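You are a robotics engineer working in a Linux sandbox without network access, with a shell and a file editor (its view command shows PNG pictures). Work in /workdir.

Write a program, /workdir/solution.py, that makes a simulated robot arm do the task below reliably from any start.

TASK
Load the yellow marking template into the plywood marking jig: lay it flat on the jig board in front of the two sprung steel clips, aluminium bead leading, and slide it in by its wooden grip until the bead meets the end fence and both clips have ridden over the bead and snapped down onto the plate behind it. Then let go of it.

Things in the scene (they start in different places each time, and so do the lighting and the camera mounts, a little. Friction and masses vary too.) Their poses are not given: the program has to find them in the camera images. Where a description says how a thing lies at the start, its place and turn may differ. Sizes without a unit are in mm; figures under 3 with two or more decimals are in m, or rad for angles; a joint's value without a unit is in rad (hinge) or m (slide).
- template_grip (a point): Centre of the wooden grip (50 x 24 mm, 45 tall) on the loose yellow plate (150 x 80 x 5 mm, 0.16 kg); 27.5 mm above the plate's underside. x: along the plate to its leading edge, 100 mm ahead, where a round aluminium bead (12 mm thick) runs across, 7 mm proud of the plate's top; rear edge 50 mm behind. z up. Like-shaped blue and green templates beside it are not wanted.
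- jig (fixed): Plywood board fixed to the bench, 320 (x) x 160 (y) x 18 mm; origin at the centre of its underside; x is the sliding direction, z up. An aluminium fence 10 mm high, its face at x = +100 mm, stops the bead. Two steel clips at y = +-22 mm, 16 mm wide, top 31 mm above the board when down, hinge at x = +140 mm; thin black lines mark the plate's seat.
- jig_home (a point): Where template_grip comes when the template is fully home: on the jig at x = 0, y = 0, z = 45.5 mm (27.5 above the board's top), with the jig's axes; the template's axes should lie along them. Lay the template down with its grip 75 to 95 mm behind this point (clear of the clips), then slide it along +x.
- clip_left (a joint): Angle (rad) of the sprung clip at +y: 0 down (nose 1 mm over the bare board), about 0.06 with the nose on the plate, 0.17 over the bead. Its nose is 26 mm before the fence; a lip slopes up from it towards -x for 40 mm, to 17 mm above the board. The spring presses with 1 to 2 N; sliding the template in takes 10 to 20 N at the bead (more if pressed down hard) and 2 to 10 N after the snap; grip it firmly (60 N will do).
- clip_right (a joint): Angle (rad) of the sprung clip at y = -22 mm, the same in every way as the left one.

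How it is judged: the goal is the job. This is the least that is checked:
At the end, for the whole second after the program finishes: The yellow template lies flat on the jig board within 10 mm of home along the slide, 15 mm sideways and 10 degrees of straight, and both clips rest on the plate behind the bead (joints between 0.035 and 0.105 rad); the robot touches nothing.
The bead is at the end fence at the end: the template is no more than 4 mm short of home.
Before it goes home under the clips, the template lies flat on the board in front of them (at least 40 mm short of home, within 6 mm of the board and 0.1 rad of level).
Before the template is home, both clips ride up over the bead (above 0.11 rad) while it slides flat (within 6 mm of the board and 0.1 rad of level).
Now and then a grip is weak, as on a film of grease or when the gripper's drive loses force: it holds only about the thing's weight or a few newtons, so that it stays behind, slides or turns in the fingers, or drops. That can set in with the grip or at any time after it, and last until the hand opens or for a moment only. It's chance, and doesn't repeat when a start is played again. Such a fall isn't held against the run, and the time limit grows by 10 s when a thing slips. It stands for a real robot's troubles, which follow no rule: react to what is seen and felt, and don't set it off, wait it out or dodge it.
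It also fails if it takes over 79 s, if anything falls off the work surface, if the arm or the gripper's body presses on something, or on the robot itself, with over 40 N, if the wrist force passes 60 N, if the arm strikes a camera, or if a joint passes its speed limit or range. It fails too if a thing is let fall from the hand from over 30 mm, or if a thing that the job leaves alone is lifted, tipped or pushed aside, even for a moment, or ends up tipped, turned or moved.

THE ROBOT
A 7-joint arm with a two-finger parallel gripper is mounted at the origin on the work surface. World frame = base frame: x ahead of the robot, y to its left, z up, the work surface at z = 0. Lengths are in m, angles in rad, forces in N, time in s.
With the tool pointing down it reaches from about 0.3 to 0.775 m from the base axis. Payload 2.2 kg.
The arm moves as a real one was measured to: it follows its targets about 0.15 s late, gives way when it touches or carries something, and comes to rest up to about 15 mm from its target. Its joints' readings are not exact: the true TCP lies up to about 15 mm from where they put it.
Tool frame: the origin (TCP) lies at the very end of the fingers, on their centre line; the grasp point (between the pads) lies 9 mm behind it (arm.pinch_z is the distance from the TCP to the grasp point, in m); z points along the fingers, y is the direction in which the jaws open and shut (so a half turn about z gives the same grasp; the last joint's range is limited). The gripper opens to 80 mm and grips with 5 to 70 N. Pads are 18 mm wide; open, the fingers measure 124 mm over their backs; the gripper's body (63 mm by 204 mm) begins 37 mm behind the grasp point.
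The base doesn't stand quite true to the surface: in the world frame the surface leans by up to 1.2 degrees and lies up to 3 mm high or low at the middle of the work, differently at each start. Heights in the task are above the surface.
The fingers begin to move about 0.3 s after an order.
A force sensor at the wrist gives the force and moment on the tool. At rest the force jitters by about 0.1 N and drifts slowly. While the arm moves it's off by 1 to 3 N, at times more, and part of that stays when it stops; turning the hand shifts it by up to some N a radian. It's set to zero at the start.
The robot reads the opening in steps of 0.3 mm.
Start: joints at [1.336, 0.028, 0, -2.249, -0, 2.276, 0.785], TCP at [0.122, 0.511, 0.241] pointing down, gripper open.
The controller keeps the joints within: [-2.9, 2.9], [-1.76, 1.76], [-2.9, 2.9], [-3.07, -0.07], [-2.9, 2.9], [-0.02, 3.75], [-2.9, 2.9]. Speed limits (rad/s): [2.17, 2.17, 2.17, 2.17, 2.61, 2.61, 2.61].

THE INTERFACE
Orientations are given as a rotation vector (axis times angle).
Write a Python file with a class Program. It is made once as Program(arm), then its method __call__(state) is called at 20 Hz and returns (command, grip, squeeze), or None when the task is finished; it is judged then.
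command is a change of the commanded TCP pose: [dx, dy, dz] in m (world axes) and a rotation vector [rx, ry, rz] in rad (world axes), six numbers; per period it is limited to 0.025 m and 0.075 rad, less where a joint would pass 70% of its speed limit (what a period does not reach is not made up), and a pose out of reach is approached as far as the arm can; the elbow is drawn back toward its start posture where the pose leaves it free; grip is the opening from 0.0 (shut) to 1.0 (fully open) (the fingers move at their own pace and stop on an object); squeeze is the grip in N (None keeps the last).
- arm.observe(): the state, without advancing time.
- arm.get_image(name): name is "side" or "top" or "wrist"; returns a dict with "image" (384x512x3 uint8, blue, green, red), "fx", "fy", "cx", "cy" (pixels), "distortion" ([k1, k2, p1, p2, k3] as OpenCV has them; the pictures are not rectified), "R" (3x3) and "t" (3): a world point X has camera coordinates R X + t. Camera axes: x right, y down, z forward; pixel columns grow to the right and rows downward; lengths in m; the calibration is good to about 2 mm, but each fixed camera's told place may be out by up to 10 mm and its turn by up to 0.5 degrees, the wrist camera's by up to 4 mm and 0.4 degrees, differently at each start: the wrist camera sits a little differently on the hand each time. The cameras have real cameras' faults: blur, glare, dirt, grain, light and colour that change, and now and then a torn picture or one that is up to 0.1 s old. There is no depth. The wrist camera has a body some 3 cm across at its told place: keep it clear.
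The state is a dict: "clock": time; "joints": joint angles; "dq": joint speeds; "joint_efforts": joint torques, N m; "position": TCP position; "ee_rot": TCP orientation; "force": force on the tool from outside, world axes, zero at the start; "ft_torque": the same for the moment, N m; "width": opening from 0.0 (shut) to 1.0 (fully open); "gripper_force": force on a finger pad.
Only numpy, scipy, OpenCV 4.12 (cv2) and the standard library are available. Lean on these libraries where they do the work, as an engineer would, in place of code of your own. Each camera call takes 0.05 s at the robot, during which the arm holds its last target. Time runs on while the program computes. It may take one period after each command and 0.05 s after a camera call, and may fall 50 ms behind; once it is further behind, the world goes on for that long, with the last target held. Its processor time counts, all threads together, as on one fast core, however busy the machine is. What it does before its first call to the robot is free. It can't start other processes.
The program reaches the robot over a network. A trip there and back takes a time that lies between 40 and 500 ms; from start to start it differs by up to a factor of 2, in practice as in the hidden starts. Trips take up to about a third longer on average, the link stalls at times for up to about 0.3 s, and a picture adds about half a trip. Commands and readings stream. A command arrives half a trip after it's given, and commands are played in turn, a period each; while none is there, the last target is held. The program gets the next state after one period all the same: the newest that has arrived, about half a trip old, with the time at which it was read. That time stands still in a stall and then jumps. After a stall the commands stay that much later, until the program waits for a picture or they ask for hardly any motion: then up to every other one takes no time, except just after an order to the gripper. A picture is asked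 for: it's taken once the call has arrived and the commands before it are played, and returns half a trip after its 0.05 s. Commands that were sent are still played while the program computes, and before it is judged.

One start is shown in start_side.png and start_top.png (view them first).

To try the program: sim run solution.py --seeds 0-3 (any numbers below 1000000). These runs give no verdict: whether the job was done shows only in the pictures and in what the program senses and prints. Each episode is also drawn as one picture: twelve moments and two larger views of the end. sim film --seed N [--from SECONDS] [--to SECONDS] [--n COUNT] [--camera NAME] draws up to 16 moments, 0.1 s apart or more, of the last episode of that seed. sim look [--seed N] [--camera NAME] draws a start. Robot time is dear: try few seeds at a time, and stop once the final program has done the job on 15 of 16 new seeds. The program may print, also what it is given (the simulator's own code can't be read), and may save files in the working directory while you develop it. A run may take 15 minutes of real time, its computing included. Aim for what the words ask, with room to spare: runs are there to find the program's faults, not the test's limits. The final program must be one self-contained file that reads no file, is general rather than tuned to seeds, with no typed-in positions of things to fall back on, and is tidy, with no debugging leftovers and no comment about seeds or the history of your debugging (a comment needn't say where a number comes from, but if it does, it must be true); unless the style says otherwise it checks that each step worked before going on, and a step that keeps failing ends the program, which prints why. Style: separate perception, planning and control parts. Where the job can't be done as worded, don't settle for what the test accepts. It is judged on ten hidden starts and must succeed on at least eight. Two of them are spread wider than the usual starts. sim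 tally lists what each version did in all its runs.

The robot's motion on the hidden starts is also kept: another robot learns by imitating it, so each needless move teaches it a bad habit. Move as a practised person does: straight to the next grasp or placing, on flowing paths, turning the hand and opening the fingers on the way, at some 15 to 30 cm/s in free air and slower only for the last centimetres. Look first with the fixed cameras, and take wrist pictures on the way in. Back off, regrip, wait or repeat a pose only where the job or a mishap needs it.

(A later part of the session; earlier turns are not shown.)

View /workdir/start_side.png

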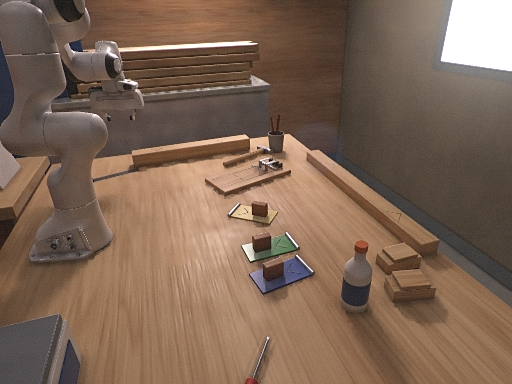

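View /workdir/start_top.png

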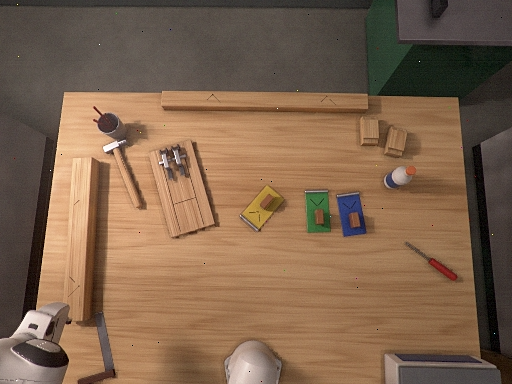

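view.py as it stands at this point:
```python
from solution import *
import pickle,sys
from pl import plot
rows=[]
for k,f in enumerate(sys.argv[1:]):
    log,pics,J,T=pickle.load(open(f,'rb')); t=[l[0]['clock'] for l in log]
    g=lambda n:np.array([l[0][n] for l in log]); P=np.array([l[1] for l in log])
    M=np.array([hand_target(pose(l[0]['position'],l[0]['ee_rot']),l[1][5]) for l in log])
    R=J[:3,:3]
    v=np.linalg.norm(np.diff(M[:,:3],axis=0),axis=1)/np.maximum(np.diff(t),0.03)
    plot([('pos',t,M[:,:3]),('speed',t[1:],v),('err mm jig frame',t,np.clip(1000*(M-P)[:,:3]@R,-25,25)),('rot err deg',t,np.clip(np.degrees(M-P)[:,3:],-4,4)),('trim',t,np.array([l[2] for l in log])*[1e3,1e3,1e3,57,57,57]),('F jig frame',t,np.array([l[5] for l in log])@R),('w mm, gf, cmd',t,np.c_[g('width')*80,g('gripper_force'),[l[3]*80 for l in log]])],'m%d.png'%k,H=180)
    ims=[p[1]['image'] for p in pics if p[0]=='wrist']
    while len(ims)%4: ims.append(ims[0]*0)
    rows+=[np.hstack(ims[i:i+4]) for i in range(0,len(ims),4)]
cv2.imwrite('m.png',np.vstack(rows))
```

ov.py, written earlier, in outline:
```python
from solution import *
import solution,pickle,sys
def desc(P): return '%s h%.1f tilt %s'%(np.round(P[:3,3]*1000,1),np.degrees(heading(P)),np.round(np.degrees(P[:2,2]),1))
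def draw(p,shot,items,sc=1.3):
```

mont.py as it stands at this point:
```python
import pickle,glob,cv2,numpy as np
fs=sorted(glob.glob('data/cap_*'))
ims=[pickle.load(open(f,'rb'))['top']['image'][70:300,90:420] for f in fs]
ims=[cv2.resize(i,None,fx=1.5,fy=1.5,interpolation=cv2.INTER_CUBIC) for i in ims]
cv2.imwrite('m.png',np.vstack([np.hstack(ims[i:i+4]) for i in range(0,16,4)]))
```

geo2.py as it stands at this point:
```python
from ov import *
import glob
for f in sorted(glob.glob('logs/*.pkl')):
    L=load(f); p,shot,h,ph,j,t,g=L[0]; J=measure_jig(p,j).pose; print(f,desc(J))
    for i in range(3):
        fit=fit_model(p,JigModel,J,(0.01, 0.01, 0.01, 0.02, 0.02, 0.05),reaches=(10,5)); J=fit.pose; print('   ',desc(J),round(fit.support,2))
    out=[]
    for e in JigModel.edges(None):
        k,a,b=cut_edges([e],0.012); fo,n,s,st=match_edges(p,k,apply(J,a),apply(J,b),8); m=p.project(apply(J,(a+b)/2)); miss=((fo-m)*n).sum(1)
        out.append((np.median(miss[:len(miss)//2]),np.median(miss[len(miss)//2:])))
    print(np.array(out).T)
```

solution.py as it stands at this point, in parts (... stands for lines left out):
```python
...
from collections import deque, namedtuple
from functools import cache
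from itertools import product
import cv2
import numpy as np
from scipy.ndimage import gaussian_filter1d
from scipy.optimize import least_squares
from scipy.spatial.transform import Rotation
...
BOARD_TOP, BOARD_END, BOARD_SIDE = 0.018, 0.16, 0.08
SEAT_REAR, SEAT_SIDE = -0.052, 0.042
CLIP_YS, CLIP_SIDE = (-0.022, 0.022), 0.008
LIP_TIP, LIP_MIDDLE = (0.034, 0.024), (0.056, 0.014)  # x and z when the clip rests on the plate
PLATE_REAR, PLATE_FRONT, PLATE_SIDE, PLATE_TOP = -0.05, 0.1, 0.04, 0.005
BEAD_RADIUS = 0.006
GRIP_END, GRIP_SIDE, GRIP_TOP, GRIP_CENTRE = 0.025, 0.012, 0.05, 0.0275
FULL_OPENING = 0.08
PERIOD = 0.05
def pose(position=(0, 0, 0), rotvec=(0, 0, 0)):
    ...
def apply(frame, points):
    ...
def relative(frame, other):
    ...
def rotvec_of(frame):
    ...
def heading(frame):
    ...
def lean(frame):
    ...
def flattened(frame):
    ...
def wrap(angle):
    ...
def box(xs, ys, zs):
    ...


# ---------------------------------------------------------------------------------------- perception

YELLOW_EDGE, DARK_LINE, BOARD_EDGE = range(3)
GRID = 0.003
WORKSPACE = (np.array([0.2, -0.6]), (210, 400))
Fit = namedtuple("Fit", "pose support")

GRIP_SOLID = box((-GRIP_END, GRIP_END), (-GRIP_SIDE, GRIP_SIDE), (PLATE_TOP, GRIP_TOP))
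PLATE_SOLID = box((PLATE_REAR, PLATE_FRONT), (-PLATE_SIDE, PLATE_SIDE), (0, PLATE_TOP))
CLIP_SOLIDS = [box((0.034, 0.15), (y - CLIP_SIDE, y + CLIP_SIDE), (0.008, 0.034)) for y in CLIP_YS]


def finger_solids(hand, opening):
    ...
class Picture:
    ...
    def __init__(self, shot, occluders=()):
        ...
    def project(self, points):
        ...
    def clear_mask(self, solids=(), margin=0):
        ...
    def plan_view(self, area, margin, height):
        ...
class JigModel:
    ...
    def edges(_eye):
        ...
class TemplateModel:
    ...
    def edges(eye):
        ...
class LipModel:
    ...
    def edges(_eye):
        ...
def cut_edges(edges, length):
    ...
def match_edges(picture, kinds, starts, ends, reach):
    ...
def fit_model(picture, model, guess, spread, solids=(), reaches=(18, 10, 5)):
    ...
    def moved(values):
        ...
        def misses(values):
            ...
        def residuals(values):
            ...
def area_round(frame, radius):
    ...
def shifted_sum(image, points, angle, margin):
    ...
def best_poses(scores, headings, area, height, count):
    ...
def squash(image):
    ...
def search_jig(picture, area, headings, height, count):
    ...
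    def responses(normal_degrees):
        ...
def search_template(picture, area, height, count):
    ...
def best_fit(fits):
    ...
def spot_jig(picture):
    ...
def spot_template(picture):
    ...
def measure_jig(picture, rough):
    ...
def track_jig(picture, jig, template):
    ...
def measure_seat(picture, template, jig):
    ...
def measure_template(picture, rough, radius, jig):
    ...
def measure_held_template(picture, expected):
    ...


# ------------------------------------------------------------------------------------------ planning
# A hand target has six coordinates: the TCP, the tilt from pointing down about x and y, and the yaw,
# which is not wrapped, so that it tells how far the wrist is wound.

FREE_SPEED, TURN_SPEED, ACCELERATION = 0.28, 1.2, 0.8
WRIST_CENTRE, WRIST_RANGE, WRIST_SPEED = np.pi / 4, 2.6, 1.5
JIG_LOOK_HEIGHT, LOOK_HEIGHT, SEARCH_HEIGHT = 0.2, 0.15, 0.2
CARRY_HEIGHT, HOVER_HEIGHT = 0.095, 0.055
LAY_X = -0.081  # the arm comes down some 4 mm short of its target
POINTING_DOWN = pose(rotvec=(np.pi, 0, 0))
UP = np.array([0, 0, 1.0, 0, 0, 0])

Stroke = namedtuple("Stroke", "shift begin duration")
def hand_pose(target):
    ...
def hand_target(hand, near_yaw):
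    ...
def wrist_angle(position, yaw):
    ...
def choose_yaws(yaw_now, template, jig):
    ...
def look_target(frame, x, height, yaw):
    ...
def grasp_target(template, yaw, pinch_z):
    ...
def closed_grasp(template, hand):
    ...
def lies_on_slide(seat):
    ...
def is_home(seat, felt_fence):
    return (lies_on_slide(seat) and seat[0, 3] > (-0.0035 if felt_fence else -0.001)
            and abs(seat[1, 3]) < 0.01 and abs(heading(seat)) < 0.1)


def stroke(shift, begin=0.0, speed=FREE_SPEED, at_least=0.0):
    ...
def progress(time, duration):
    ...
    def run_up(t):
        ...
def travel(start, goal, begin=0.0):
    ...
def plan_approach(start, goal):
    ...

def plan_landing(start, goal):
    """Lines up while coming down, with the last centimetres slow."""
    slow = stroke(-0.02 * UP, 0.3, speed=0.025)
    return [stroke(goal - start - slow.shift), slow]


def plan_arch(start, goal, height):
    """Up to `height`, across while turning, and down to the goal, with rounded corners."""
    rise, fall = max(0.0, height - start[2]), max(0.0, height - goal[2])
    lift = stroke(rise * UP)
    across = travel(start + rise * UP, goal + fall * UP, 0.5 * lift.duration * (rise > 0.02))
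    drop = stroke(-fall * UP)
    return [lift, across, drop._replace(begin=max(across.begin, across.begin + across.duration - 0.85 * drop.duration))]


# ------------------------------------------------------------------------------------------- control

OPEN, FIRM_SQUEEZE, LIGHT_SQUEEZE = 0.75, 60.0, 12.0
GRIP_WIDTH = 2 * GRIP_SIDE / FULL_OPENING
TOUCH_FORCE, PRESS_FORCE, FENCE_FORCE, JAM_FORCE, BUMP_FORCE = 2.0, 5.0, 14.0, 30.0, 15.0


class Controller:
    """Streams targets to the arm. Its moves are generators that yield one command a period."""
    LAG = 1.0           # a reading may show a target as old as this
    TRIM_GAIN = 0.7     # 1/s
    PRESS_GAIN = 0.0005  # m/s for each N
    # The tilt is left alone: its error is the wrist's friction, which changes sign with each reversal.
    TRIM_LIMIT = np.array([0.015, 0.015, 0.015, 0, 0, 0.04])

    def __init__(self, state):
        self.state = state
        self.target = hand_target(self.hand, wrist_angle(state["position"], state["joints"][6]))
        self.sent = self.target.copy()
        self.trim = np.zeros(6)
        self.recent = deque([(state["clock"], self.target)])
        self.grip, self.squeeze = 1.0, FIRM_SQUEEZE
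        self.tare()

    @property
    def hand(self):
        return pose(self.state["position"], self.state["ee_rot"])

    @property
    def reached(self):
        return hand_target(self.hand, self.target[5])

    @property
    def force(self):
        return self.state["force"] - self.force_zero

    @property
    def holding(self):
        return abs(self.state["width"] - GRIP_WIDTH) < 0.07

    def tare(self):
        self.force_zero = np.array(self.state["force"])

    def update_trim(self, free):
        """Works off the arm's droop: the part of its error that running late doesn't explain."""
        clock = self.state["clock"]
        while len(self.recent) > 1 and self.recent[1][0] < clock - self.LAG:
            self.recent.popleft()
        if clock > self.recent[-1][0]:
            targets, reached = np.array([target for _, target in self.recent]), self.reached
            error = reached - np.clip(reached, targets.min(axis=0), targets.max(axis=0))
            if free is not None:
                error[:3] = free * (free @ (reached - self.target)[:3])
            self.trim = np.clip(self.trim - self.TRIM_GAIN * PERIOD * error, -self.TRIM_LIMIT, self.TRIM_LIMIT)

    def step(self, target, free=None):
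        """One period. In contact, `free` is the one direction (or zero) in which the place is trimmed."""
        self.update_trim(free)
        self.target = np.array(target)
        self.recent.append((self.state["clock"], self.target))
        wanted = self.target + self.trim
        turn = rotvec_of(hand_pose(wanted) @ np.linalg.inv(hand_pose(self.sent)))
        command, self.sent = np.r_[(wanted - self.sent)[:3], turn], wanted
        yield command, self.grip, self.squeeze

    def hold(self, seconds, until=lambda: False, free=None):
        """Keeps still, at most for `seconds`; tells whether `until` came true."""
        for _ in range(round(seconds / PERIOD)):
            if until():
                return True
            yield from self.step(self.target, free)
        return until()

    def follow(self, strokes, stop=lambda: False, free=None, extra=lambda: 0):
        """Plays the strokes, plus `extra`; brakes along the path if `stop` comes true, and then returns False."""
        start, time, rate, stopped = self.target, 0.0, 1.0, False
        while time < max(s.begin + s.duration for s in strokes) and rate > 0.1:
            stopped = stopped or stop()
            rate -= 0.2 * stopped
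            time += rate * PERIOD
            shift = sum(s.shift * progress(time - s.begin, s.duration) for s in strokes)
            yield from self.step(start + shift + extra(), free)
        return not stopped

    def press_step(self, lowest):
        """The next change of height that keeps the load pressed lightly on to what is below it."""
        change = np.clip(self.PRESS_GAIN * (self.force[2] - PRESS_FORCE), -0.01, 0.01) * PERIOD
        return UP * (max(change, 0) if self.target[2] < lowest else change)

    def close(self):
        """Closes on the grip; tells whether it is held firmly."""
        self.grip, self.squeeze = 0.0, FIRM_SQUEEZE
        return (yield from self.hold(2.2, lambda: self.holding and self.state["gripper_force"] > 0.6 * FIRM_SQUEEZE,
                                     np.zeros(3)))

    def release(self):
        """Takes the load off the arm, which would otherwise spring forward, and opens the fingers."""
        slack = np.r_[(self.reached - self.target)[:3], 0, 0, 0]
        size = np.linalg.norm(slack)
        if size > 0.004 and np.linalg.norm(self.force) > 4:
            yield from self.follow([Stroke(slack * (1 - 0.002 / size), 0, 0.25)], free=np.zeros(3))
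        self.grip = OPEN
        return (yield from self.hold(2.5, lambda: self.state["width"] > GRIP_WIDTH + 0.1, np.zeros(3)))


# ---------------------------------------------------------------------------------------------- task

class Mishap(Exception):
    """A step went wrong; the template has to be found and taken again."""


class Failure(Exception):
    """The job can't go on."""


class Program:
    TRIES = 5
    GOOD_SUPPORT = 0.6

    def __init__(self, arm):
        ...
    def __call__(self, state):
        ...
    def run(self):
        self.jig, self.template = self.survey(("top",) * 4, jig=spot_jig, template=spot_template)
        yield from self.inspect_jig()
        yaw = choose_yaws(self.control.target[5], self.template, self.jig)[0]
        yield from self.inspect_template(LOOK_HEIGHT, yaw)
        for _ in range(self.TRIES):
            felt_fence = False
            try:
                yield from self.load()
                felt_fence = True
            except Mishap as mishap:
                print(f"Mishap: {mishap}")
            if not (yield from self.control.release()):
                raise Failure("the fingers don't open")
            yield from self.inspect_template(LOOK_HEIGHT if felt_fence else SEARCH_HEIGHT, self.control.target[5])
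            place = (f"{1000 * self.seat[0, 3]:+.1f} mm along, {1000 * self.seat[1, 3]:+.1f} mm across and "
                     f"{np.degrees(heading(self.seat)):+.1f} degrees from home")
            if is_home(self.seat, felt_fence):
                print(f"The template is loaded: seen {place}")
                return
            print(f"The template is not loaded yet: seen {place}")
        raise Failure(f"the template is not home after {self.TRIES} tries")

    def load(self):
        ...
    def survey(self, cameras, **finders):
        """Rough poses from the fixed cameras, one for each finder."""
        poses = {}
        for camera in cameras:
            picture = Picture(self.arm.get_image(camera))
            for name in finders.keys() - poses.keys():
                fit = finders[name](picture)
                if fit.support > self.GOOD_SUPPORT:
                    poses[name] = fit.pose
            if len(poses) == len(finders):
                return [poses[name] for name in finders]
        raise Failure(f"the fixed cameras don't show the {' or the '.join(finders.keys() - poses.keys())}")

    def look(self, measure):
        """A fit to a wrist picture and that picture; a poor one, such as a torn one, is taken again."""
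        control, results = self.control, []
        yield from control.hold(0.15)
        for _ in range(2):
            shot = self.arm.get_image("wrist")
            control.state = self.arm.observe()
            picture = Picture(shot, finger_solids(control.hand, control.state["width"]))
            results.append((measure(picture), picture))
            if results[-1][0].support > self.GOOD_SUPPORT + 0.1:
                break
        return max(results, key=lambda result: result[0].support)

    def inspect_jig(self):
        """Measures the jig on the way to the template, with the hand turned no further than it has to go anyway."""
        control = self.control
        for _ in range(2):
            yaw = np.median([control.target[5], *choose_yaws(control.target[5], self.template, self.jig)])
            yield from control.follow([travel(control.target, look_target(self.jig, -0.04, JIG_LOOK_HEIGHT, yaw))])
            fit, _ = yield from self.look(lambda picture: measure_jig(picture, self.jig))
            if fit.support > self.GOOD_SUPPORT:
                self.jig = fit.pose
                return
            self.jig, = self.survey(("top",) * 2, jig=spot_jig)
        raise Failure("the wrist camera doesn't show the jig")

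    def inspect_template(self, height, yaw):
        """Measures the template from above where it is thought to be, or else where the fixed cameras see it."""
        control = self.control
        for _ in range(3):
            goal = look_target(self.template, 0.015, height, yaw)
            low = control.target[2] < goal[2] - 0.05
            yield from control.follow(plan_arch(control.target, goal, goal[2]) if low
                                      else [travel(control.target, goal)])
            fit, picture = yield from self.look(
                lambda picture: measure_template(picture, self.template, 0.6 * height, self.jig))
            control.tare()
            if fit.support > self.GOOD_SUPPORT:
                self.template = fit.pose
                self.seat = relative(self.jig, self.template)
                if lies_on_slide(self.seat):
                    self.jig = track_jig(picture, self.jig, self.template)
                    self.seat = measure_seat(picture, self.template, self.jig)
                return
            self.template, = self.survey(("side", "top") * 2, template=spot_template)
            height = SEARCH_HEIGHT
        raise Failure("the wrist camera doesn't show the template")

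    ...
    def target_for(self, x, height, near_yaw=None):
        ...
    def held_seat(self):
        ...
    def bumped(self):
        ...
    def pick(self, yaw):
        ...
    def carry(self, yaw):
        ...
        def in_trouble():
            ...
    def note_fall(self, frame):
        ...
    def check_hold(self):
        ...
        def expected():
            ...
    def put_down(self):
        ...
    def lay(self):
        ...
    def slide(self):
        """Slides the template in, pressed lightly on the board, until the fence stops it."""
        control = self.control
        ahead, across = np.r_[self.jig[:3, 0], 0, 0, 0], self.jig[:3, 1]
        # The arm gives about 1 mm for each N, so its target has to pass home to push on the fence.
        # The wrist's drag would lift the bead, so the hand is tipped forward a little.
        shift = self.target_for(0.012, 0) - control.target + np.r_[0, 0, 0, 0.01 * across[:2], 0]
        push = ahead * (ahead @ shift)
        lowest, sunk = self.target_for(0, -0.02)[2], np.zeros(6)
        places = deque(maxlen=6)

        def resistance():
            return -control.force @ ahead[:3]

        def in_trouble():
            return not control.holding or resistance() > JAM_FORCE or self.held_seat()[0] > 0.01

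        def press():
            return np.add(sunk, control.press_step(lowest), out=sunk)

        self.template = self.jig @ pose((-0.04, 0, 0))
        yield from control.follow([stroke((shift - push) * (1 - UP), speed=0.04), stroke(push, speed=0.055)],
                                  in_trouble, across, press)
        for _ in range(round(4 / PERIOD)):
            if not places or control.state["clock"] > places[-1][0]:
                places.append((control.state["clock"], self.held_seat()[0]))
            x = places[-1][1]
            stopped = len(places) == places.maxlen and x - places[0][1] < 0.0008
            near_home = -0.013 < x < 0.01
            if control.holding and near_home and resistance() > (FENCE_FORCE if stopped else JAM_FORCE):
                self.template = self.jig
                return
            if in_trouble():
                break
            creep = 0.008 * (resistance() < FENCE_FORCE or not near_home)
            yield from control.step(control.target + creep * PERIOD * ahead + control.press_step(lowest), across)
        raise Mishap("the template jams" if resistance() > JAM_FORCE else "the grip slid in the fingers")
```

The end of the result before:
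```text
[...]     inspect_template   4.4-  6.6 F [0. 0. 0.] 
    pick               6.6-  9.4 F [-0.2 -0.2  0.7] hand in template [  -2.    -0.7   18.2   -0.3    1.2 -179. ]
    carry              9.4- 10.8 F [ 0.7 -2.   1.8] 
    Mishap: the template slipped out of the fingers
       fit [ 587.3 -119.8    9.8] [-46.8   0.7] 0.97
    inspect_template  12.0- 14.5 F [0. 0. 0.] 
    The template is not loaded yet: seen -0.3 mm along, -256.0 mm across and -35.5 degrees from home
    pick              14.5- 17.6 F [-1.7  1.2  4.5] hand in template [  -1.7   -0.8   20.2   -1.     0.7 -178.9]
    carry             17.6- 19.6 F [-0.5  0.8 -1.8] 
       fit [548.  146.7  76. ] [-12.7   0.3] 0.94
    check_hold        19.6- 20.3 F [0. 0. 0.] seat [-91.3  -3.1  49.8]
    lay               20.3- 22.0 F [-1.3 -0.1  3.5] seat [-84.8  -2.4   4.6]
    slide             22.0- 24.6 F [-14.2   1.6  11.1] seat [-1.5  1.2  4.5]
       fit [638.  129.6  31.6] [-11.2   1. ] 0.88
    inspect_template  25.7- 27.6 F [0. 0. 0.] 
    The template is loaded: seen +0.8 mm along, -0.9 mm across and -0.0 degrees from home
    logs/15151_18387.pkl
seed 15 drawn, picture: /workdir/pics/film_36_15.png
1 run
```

```bash
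cd /workdir; python3 view.py logs/15151_18387.pkl logs/15190_21794.pkl; sim film --seed 15 --from 9.6 --to 12.6 --n 16 --camera side; sim film --seed 15 --from 9.6 --to 12.6 --n 12 --camera wrist
```

View /workdir/m0.png

View /workdir/m1.png

```text
picture: /workdir/pics/part_2_15.png
picture: /workdir/pics/part_3_15.png
```

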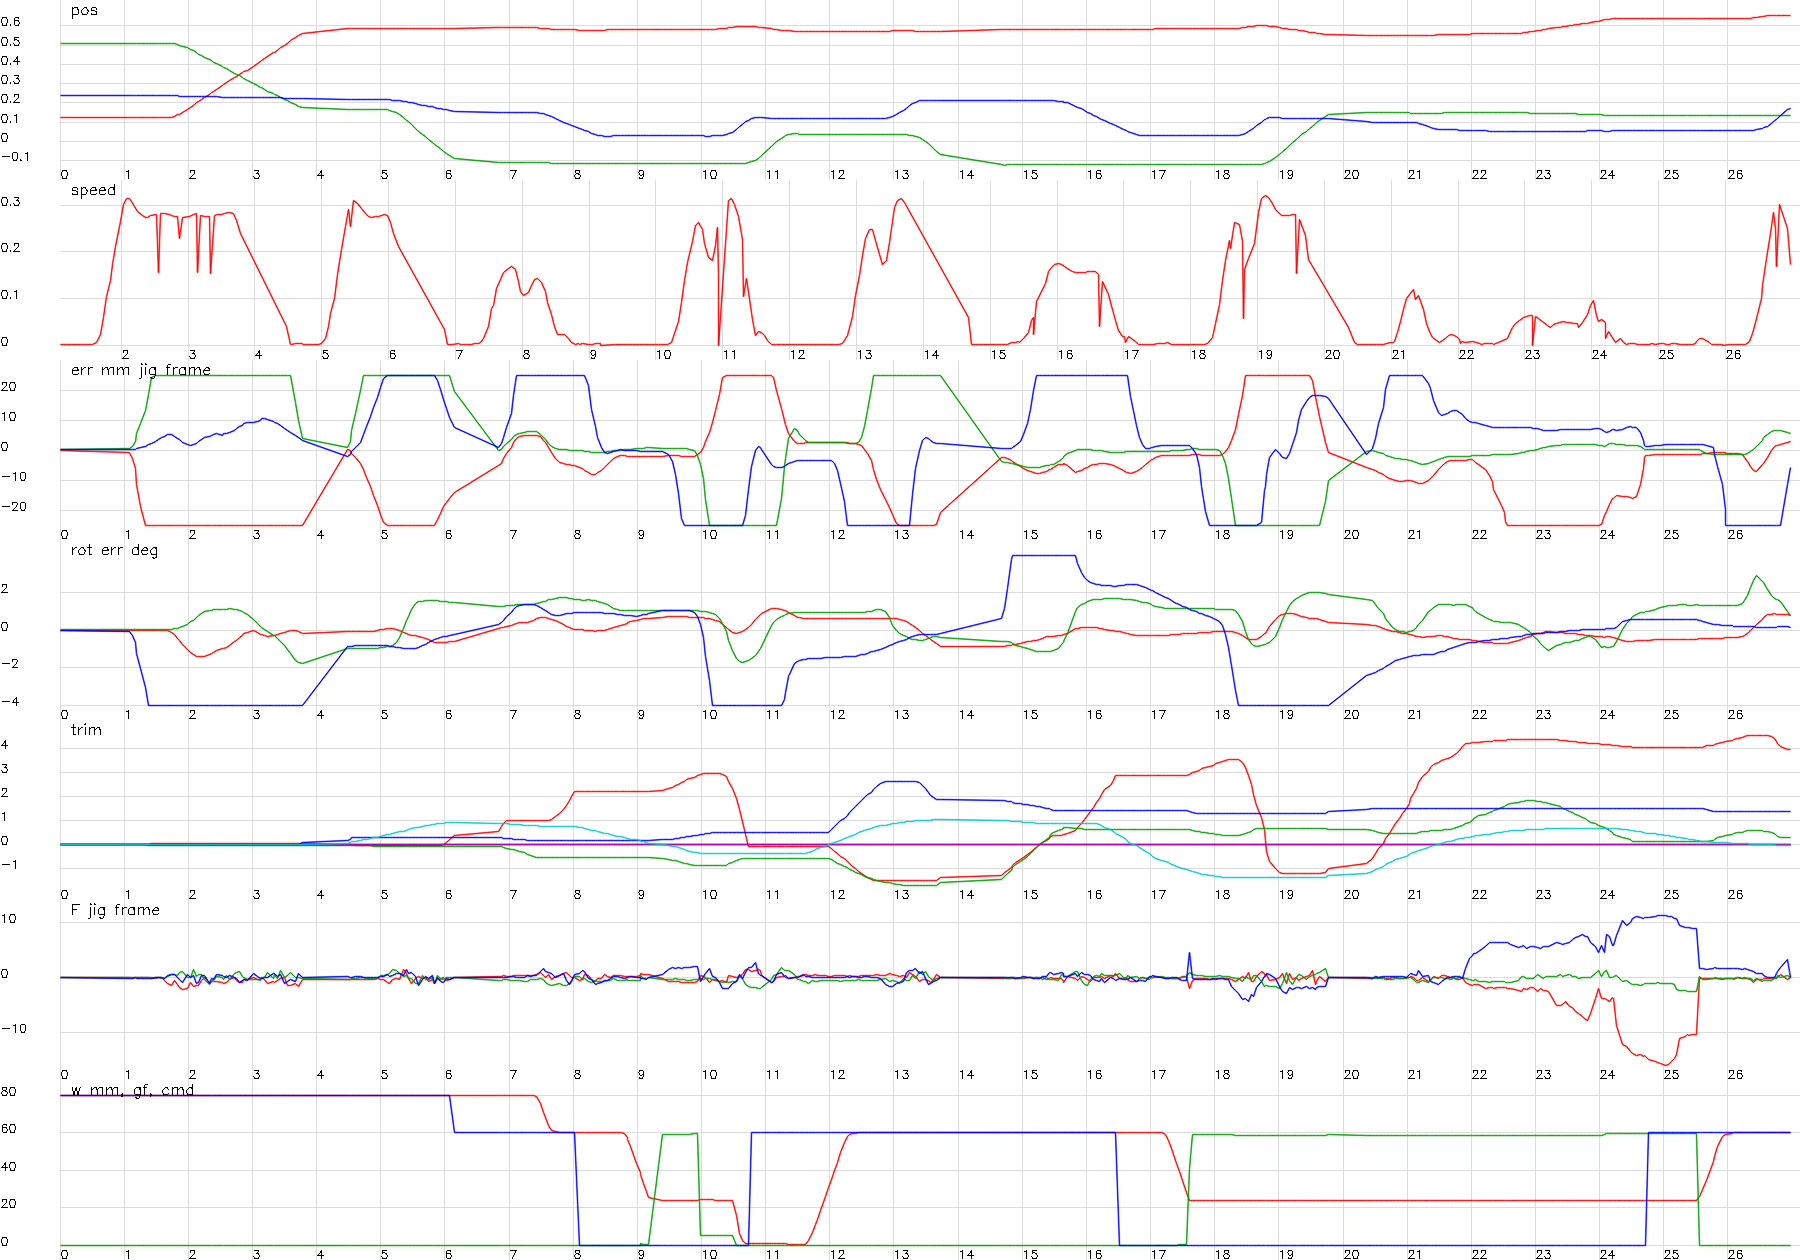

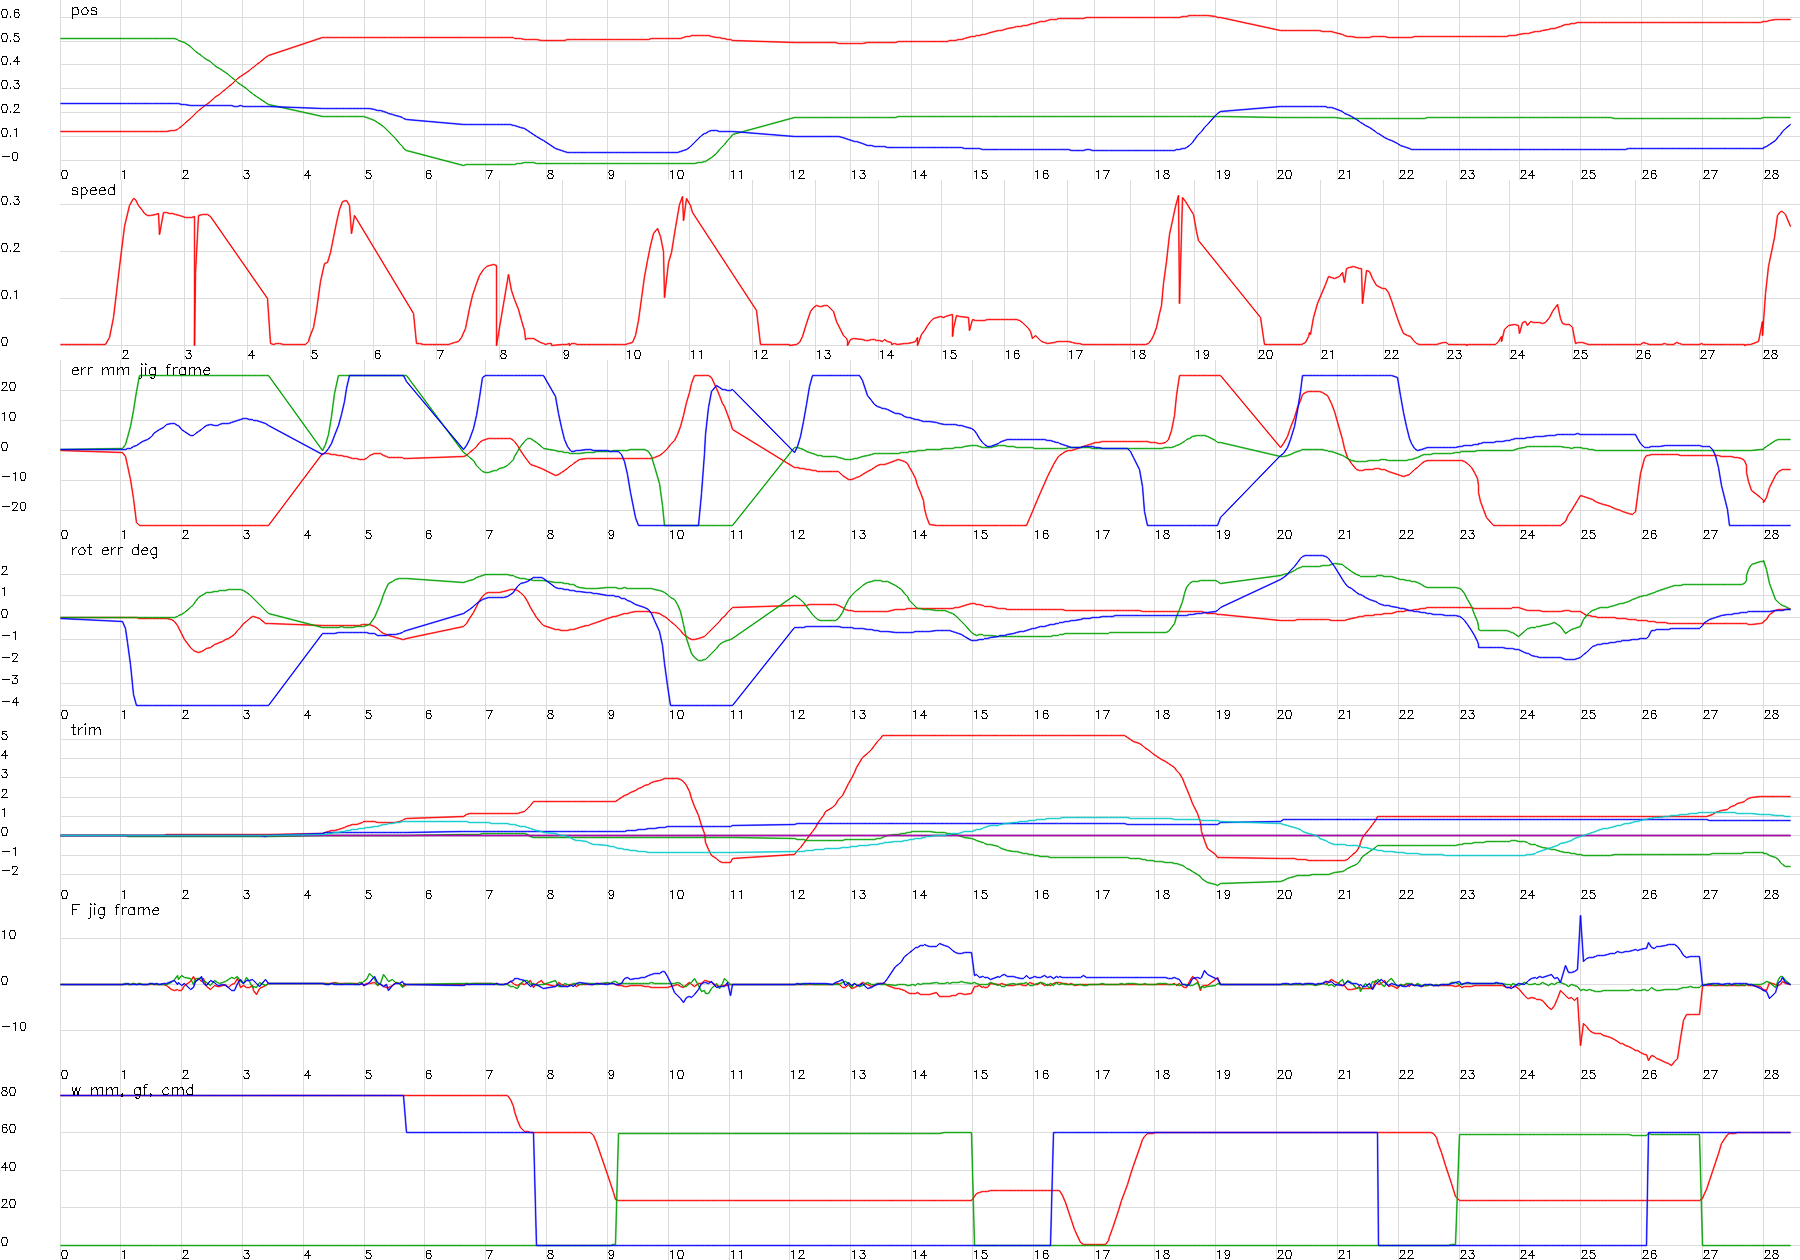

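```bash
cd /workdir; python3 - <<'E'
s=open('solution.py').read()
def rep(a,b):
    global s
    assert s.count(a)==1,(s.count(a),a); s=s.replace(a,b)
rep('''def plan_arch(''','''def plan_slide(start, goal, ahead):
    """Straightens the template on the board, if it needs it, and pushes it ahead. The height is left alone."""
    push = ahead * (ahead @ (goal - start))
    rest = (goal - start - push) * (1 - UP)
    straighten = stroke(rest, speed=0.04, at_least=abs(rest[5]) / 0.4)
    return [straighten, stroke(push, straighten.duration - 0.5, speed=0.055)]


def plan_arch(''')
rep('''        shift = self.target_for(0.012, 0) - control.target + np.r_[0, 0, 0, 0.01 * across[:2], 0]
        push = ahead * (ahead @ shift)
''','''        goal = self.target_for(0.012, 0) + np.r_[0, 0, 0, 0.01 * across[:2], 0]
''')
rep('''control.follow([stroke((shift - push) * (1 - UP), speed=0.04), stroke(push, speed=0.055)],
                                  in_trouble, across, press)''','''control.follow(plan_slide(control.target, goal, ahead), in_trouble, across, press)''')
rep("abs(seat[1, 3]) < 0.01 and","abs(seat[1, 3]) < 0.012 and")
open('solution.py','w').write(s)
E
sed -i 's/q=5.0/q=Q/' inj.txt
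mk(){ (cat solution.py wrap.txt; echo "$2"; cat inj.txt) > $1; }
mk i1.py "PH,MODE,N0,N1='carry','open',16,6"; mk i2.py "PH,MODE,N0,N1,Q='carry','weak',12,999,7."; mk i3.py "PH,MODE,N0,N1,Q='carry','weak',16,3,5."
sim run i1.py --seeds 2,8,13 > o1.txt;  sim run i2.py --seeds 17 > o2.txt & sim run i3.py --seeds 18 > o3.txt; wait; cat o1.txt o2.txt o3.txt | grep -v -E "inspect_jig|^1 run"
```

```text
seed 2: ran (32.34 s, 0.85 s of it while the program computed)
  peaks (forces smoothed over 0.04 s; joint_speed as a share of its limit): {'wrist_N': 20.88, 'joint_speed': 0.48}
  printed:
       fit [542.1 257.   28. ] [-9.8  0.1] 0.76
       fit [ 465.2 -325.8    3.2] [59.3  0.6] 0.92
    inspect_template   3.8-  7.3 F [0. 0. 0.] 
    pick               7.3-  9.9 F [-0.   0.1 -0.1] hand in template [ 1.5  1.8 18.6  0.9 -0.4  0.4]
    carry              9.9- 12.2 F [ 0.8  0.1 -0.9] 
    Mishap: the template slipped out of the fingers
       fit [ 453.1 -202.1    1.9] [47.1  0.3] 0.98
    inspect_template  13.3- 16.0 F [0. 0. 0.] 
    The template is not loaded yet: seen -9.2 mm along, -467.6 mm across and +56.9 degrees from home
    pick              16.0- 19.5 F [-0.1  0.2 -0.2] hand in template [-0.6  2.6 19.3  0.6  0.5 -0.1]
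    carry             19.5- 22.2 F [-0.1 -1.2 -2.8] 
       fit [462.5 268.4  79.8] [-9.4  0.8] 0.95
    check_hold        22.2- 23.1 F [0. 0. 0.] seat [-80.4  -6.2  50.6]
    lay               23.1- 24.9 F [-1.  -0.3  2.7] seat [-83.4  -3.7  -0.2]
    slide             24.9- 27.5 F [-16.1   0.2   9.7] seat [-4.9  1.6 -0.9]
       fit [539.8 263.   26.6] [-9.7  0.3] 0.8
    inspect_template  28.8- 30.6 F [0. 0. 0.] 
    The template is loaded: seen +0.9 mm along, +1.7 mm across and -0.0 degrees from home
    logs/15259_23668.pkl
seed 8: ran (34.56 s, 0.73 s of it while the program computed)
  peaks (forces smoothed over 0.04 s; joint_speed as a share of its limit): {'wrist_N': 20.61, 'joint_speed': 0.44}
  printed:
       fit [574.8 289.3  26.9] [14.3  0.2] 0.96
       fit [ 371.5 -263.5    7.4] [-56.    1.3] 0.92
    inspect_template   4.3-  8.0 F [0. 0. 0.] 
    pick               8.0- 10.6 F [0.1 0.  0.6] hand in template [ -3.1  -0.7  17.5  -0.4   1.4 180. ]
    carry             10.6- 13.0 F [ 0.7 -0.6 -1.7] 
    Mishap: the template slipped out of the fingers
       fit [ 397.4 -141.     7.1] [-28.3   1. ] 0.94
    inspect_template  14.4- 17.6 F [0. 0. 0.] 
    The template is not loaded yet: seen -278.3 mm along, -373.2 mm across and -42.6 degrees from home
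    pick              17.6- 21.1 F [-0.4 -0.1  0.7] hand in template [  -1.7   -1.2   20.5   -0.6    1.3 -179.1]
    carry             21.1- 23.6 F [-0.8 -0.2 -0.1] 
       fit [494.5 269.1  76.1] [14.2  1. ] 0.94
    check_hold        23.6- 24.7 F [0. 0. 0.] seat [-84.8  -0.7  51.8]
    lay               24.7- 26.5 F [-1.  -0.   2.2] seat [-85.5  -2.4   1.1]
    slide             26.5- 29.4 F [-15.8  -5.6  10.5] seat [-3.8 -0.5  0.7]
       fit [575.8 287.9  30.8] [14.3  0.9] 0.97
    inspect_template  30.7- 32.9 F [0. 0. 0.] 
    The template is loaded: seen +1.0 mm along, -2.0 mm across and -0.3 degrees from home
    logs/15262_23669.pkl
seed 13: ran (29.16 s, 0.73 s of it while the program computed)
  peaks (forces smoothed over 0.04 s; joint_speed as a share of its limit): {'wrist_N': 19.72, 'joint_speed': 0.6}
  printed:
       fit [589.9 139.6  27.8] [-3.6  0.2] 1.0
       fit [531.4 -59.3  10.7] [5.5 0.6] 0.94
    inspect_template   4.1-  6.2 F [0. 0. 0.] 
    pick               6.2-  8.7 F [ 0.1 -0.7  0.4] hand in template [-3.3  1.4 18.5  0.1  0.7 -0.4]
    carry              8.7- 10.5 F [ 0.1 -0.7  0.8] 
       fit [500.4 145.6  82.7] [-2.9  0.6] 0.06
       fit [500.3 145.1  82.4] [-3.1  0.6] 0.08
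    check_hold        10.5- 11.9 F [-0.1 -0.2 -0. ] seat [-88.    0.2  55.3]
    Mishap: the template slipped out of the fingers
       fit [523.7  50.   25.4] [-3.7 16.3] 0.86
    inspect_template  12.9- 14.7 F [0. 0. 0.] 
    The template is not loaded yet: seen -60.4 mm along, -93.7 mm across and -0.0 degrees from home
    pick              14.7- 18.0 F [-0.4 -0.4  0.6] hand in template [-0.8  0.5 19.9  0.1  0.6 -0.4]
    carry             18.0- 19.3 F [-0.  -0.2  0.6] 
       fit [499.1 141.2  74.3] [-2.8  4.1] 1.0
    check_hold        19.3- 20.1 F [0. 0. 0.] seat [-90.9  -5.7  47.4]
    lay               20.1- 21.8 F [-0.8 -0.2  3.8] seat [-84.6  -0.9   1.4]
    slide             21.8- 24.5 F [-14.6  -0.7   9.9] seat [-3.2 -0.3  0.3]
       fit [589.4 136.7  28.7] [-4.3  0.5] 0.96
    inspect_template  25.7- 27.6 F [0. 0. 0.] 
    The template is loaded: seen +1.2 mm along, -3.1 mm across and -0.5 degrees from home
    logs/15259_23671.pkl
seed 2 drawn, picture: /workdir/pics/film_40_2.png
seed 8 drawn, picture: /workdir/pics/film_40_8.png
seed 13 drawn, picture: /workdir/pics/film_40_13.png
3 run
seed 17: ran (25.82 s, 0.71 s of it while the program computed)
  peaks (forces smoothed over 0.04 s; joint_speed as a share of its limit): {'wrist_N': 12.0, 'joint_speed': 0.28}
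  printed:
       fit [634.6  89.9  30.2] [-0.3  0.2] 0.82
       fit [ 579.4 -324.7    9.2] [-103.6    0.6] 0.98
    inspect_template   4.8-  8.1 F [0. 0. 0.] 
    pick               8.1- 10.7 F [ 0.6 -0.2 -0.8] hand in template [  -0.9   -3.2   18.6   -0.7    0.8 -179.2]
    carry             10.7- 13.3 F [-0.1 -0.3 -1.1] 
       fit [543.1  88.5  81.3] [-2.8  1.7] 0.94
    check_hold        13.3- 14.3 F [0. 0. 0.] seat [-89.1   0.8  53.5]
    lay               14.3- 16.2 F [-0.6 -0.9  2.5] seat [-86.6  -1.7   1.8]
    slide             16.2- 20.6 F [-11.2  -0.2   5.4] seat [10.2  0.5 -0.3]
    Mishap: the grip slid in the fingers
       fit [630.1  85.1  37.4] [-0.2  0.6] 1.0
    inspect_template  21.9- 24.2 F [0. 0. 0.] 
    The template is loaded: seen +0.4 mm along, -0.6 mm across and +0.0 degrees from home
    logs/15297_26030.pkl
seed 17 drawn, picture: /workdir/pics/film_42_17.png
seed 18: ran (22.1 s, 0.62 s of it while the program computed)
  peaks (forces smoothed over 0.04 s; joint_speed as a share of its limit): {'wrist_N': 20.84, 'joint_speed': 0.34}
  printed:
       fit [528.3 217.2  29.9] [-10.1   0.4] 0.9
       fit [ 576.6 -314.8   14.2] [21.   0.8] 0.76
    inspect_template   3.9-  7.1 F [0. 0. 0.] 
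    pick               7.1-  9.6 F [-0.1  0.2  0. ] hand in template [-1.8  2.7 19.   0.7  0.1  1.2]
    carry              9.6- 12.7 F [-0.5  0.7 -2.2] 
       fit [441.  227.4  83.2] [-9.8  3. ] 0.95
    check_hold        12.7- 13.4 F [0. 0. 0.] seat [-89.1  -5.8  56. ]
    lay               13.4- 15.2 F [-0.9 -0.4  3. ] seat [-83.4  -1.9   1.4]
    slide             15.2- 17.6 F [-16.3   0.4  10.2] seat [-5.1  0.2  1. ]
       fit [528.8 219.1  31.7] [-10.3   1.5] 0.91
    inspect_template  18.8- 20.6 F [0. 0. 0.] 
    The template is loaded: seen +1.0 mm along, +0.1 mm across and -0.6 degrees from home
    logs/15292_26027.pkl
seed 18 drawn, picture: /workdir/pics/film_41_18.png
```

```bash
cd /workdir; python3 - <<'E'
s=open('solution.py').read()
def rep(a,b):
    global s
    assert s.count(a)==1,(s.count(a),a); s=s.replace(a,b)
rep("np.pi / 4, 2.6, 1.5","np.pi / 4, 2.6, 1.35")
rep('''    def update_trim(''','''    def resume(self, state):
        """Takes up a reading made at rest in free air. An error too large for droop is motion that was cut short."""
        self.state = state
        error = self.reached - self.target
        lost = error - np.clip(error, -self.DROOP, self.DROOP)
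        self.target, self.sent = self.target + lost, self.sent + lost

    def update_trim(''')
rep("    LAG = 1.0           # a reading may show a target as old as this\n    TRIM_GAIN = 0.7     # 1/s\n    PRESS_GAIN = 0.0005  # m/s for each N\n",
"    LAG = 1.0  # s: a reading may show a target as old as this\n    TRIM_GAIN = 0.7  # 1/s\n    PRESS_GAIN = 0.0005  # m/s for each N\n    DROOP = np.array([0.015, 0.015, 0.015, 0.05, 0.05, 0.06])\n")
rep("control.state = self.arm.observe()","control.resume(self.arm.observe())")
a=s.index('        """Rough poses from the fixed'); b=s.index('    def look(')
s=s[:a]+'''        """Rough poses from the fixed cameras, one for each finder; they are asked in turn until all are clear."""
        fits = dict.fromkeys(finders, Fit(None, 0.0))
        for camera in cameras:
            unclear = [name for name in finders if fits[name].support < CLEAR_SUPPORT]
            if unclear:
                picture = Picture(self.arm.get_image(camera))
                fits.update({name: best_fit([fits[name], finders[name](picture)]) for name in unclear})
        for name, fit in fits.items():
            if fit.support < LEAST_SUPPORT:
                raise Failure(f"the fixed cameras don't show the {name}")
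        return [fit.pose for fit in fits.values()]

'''+s[b:]
rep("    GOOD_SUPPORT = 0.6\n","")
rep("Fit = namedtuple","LEAST_SUPPORT, CLEAR_SUPPORT = 0.55, 0.7\nFit = namedtuple")
rep("self.GOOD_SUPPORT + 0.1","CLEAR_SUPPORT")
s=s.replace("self.GOOD_SUPPORT","LEAST_SUPPORT")
rep('("top",) * 4','("top",) * 3')
rep('("side", "top") * 2','("top", "side")')
rep('self.survey(("top",) * 2, jig=spot_jig)','self.survey(("top", "side"), jig=spot_jig)')
open('solution.py','w').write(s)
E
cat > stress.py <<'E'
from ov import *
import glob
rng=np.random.default_rng(0)
def aug(shot,c,mode):
    im=shot['image'].astype(np.float32); yy,xx=np.mgrid[:384,:512]
    if mode==0: im=im+150*np.exp(-((xx-c[0])**2+(yy-c[1])**2)/2/70**2)[...,None]
    if mode==1: im=im*0.5+rng.normal(0,7,im.shape)
    if mode==2: im=im*[0.75,1.0,1.15]
    if mode==3: im=im*[1.25,1.05,0.88]
    if mode==4: im=cv2.GaussianBlur(im,(0,0),1.3)
    if mode==5: im=im*[0.85,1.12,0.95]
    return dict(shot,image=np.clip(im,0,255).astype(np.uint8))
def err(a,b): return np.linalg.norm(a[:2,3]-b[:2,3])>0.008 or abs(wrap(heading(a)-heading(b)))>0.07
S=[]
for f in sorted(glob.glob('data/cap_*')):
    sh=pickle.load(open(f,'rb'))['top']; p=Picture(sh); S.append((sh,p,spot_jig(p).pose,spot_template(p).pose))
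for m in range(6):
    o=[];o2=[]
    for sh,p,J,T in S:
        j=spot_jig(Picture(aug(sh,p.project(J[:3,3]),m))); t=spot_template(Picture(aug(sh,p.project(T[:3,3]),m)))
        o.append('%d%s'%(100*j.support,'X'*int(err(J,j.pose)))); o2.append('%d%s'%(100*t.support,'X'*int(err(T,t.pose))))
    print('top',m,' '.join(o),'|',' '.join(o2))
W=[load(f) for f in sorted(glob.glob('logs/*.pkl'))[::2]]
for m in [-1,0,1,2,3,4,5]:
    o=[];o2=[];o3=[]
    for L in W:
        p,sh,h,ph,j,t,g=L[0]; J=measure_jig(p,j).pose; f=measure_jig(Picture(aug(sh,(256,192),m),p.occluders),j); o.append('%d%s'%(100*f.support,'X'*int(err(J,f.pose))))
        p,sh,h,ph,j,t,g=L[1]; T=measure_template(p,t,.09,j).pose; f=measure_template(Picture(aug(sh,(256,192),m),p.occluders),t,.09,j); o2.append('%d%s'%(100*f.support,'X'*int(err(T,f.pose))))
        p,sh,h,ph,j,t,g=L[-1]
        if ph=='inspect_template':
            q=Picture(aug(sh,(256,192),m),p.occluders); f=measure_template(q,t,.09,j); s=measure_seat(q,f.pose,track_jig(q,j,f.pose)); o3.append('%d:%+.0f'%(100*f.support,s[0,3]*1000))
    print('wrist',m,' '.join(o),'|',' '.join(o2),'|',' '.join(o3))
E
OMP_NUM_THREADS=1 python3 stress.py
mk(){ (cat solution.py wrap.txt; echo "$2"; cat inj.txt) > $1; }
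mk i2.py "PH,MODE,N0,N1,Q='carry','weak',6,999,5."; sim run i2.py --seeds 15,19
```

```text
top 0 75X 87 97 90X 58 75X 82 88X 96 49 84X 66X 88 92 96 98 | 68 78 78 68 87 70 97 85 89 40X 83 36X 77 58X 69 64
top 1 98 94 98 96 92 94 86 97 94 98 95 80 87 99 97 97 | 77 76 85 81 78 78 91 82X 78 72 87 95 78 87 82 72
top 2 99 97 97 96 90 95 94 98 98 100 96 66 90 99 99 97 | 100 100 100 95 97 100 100 97 100 76 100 89 97 100 100 99
top 3 99 97 97 96 90 95 93 97 98 100 96 48 90 99 99 97 | 89 100 100 95 87 100 100 100 100 85 100 75 95 97 100 95
top 4 95 94 96 92 84 93 85 95 94 97 92 46 87 96 88 95 | 100 100 100 100 90 100 100 100 99 91 99 98 97 99 100 96
top 5 99 97 97 96 90 95 94 98 98 99 96 60 90 99 98 97 | 93 33X 100 95 95 100 100 97 100 91 100 45X 95 100 97 97
wrist -1 100 78 95 76 94 100 100 100 100 89 | 92 94 97 95 93 94 99 97 94 75 | 88:+1 85:+2 97:+1 87:-0 97:+1 87:+0 95:+1 91:+1
wrist 0 90 77 87 74 84 92 93 89 92 88 | 82 87 96 86 91 77 79 90 78 69 | 16:-111 72:+2 96:-0 87:+1 84:+0 80:-1 75:+2 83:+1
wrist 1 99 88 96 83 96 98 99 96 99 92 | 87 80 88 78X 81 88 74X 85 84 72 | 82:+2 78:+40 83:+38 82:-0 88:+2 82:-0 85:+0 73:+3
wrist 2 100 78 96 75 94 100 100 100 100 89 | 92 92 95 99 93 93 97 97 93 78 | 23:-59 87:+1 97:+1 85:+0 91:+1 87:+0 96:+1 88:+1
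wrist 3 100 78 96 76 95 100 100 100 100 88 | 75 19 78 83 49 78 100 71 79 34 | 87:+3 44:+4 85:+3 89:+2 91:+2 92:+2 94:+1 47:-23
wrist 4 99 91 96 77 99 99 99 99 99 92 | 92 92 97 97 93 94 99 95 94 78 | 85:+1 84:+2 97:+1 86:-1 98:+1 90:-0 96:+1 86:+1
wrist 5 100 78 95 76 96 100 100 100 100 90 | 30X 17X 9X 97 15X 33X 99 15X 34X 8X | 44:-22 39:+43 7:-50 12:+96 70:-9 7:-52 18:-96 13:-112
seed 15: ran (28.93 s, 0.78 s of it while the program computed)
  peaks (forces smoothed over 0.04 s; joint_speed as a share of its limit): {'wrist_N': 18.43, 'joint_speed': 0.41}
  printed:
       fit [637.9 131.2  28. ] [-11.3   0.3] 0.91
    inspect_jig        0.0-  4.3 F [-0.3 -0.   0. ] 
       fit [ 584.8 -114.7    9.7] [-47.1   0.3] 0.96
    inspect_template   4.3-  6.6 F [0. 0. 0.] 
    pick               6.6-  9.1 F [-0.7 -0.4  2.1] hand in template [  -2.8   -1.    18.6   -0.3    1.2 -179. ]
    carry              9.1- 10.6 F [-0.3 -1.1  1.7] 
    Mishap: the template slipped out of the fingers
       fit [ 595.5 -124.6   10.5] [-45.5   0.7] 0.97
    inspect_template  11.8- 14.3 F [0. 0. 0.] 
    The template is not loaded yet: seen +8.6 mm along, -259.2 mm across and -34.1 degrees from home
    pick              14.3- 17.5 F [-0.2 -0.1 -0. ] hand in template [  -2.    -1.3   20.4   -0.9    0.7 -179. ]
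    carry             17.5- 19.5 F [ 1.4  0.3 -2.4] 
       fit [548.9 146.   75.6] [-12.3   0.7] 0.95
    check_hold        19.5- 20.3 F [0. 0. 0.] seat [-90.3  -3.6  49.6]
    lay               20.3- 21.8 F [-1.2  0.1  2.6] seat [-84.9  -2.8   4.7]
    slide             21.8- 24.4 F [-14.1   1.4  11.2] seat [-1.   1.2  4.4]
       fit [638.  129.9  31.8] [-11.3   1. ] 0.87
    inspect_template  25.5- 27.4 F [0. 0. 0.] 
    The template is loaded: seen +0.8 mm along, -0.6 mm across and -0.2 degrees from home
    logs/15515_27623.pkl
seed 19: ran (29.86 s, 0.75 s of it while the program computed)
  peaks (forces smoothed over 0.04 s; joint_speed as a share of its limit): {'wrist_N': 17.98, 'joint_speed': 0.51}
  printed:
       fit [558.9 255.4  28.6] [-10.9   0.6] 1.0
    inspect_jig        0.0-  3.8 F [-0.3  0.3 -0. ] 
       fit [497.5  50.3   7.9] [-35.8   0.6] 0.9
    inspect_template   3.8-  5.9 F [0. 0. 0.] 
    pick               5.9-  8.3 F [-2.   0.4  5.3] hand in template [  -2.9   -1.7   18.7   -0.9    0.9 -179.9]
    carry              8.3- 10.2 F [-1.   0.1 -0.4] 
       fit [471.5 269.2  75.7] [-10.8   1.4] 0.97
    check_hold        10.2- 11.0 F [0. 0. 0.] seat [-88.9  -4.4  50.2]
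    lay               11.0- 12.8 F [-1.2 -0.7  4.2] seat [-84.8  -2.8  -2.2]
    slide             12.8- 16.9 F [-9.4  1.9  4.2] seat [10.3  0.9 -4.5]
    Mishap: the grip slid in the fingers
       fit [559.7 254.6  27.6] [-10.7   0.5] 0.76
    inspect_template  18.2- 20.3 F [0. 0. 0.] 
    The template is not loaded yet: seen -2.3 mm along, +0.5 mm across and +0.0 degrees from home
    pick              20.3- 23.3 F [-0.7  0.1 -0.2] hand in template [-6.000e+00  1.000e-01  2.000e+01 -6.000e-01  9.000e-01 -1.799e+02]
    slide             23.3- 25.3 F [-14.1   3.1   5.6] seat [-1.2  1.2  0.4]
       fit [558.9 252.1  28.2] [-10.4   1. ] 0.79
    inspect_template  26.4- 28.3 F [0. 0. 0.] 
    The template is loaded: seen +0.0 mm along, -3.6 mm across and +0.3 degrees from home
    logs/15506_27624.pkl
seed 15 drawn, picture: /workdir/pics/film_44_15.png
seed 19 drawn, picture: /workdir/pics/film_44_19.png
2 run
```

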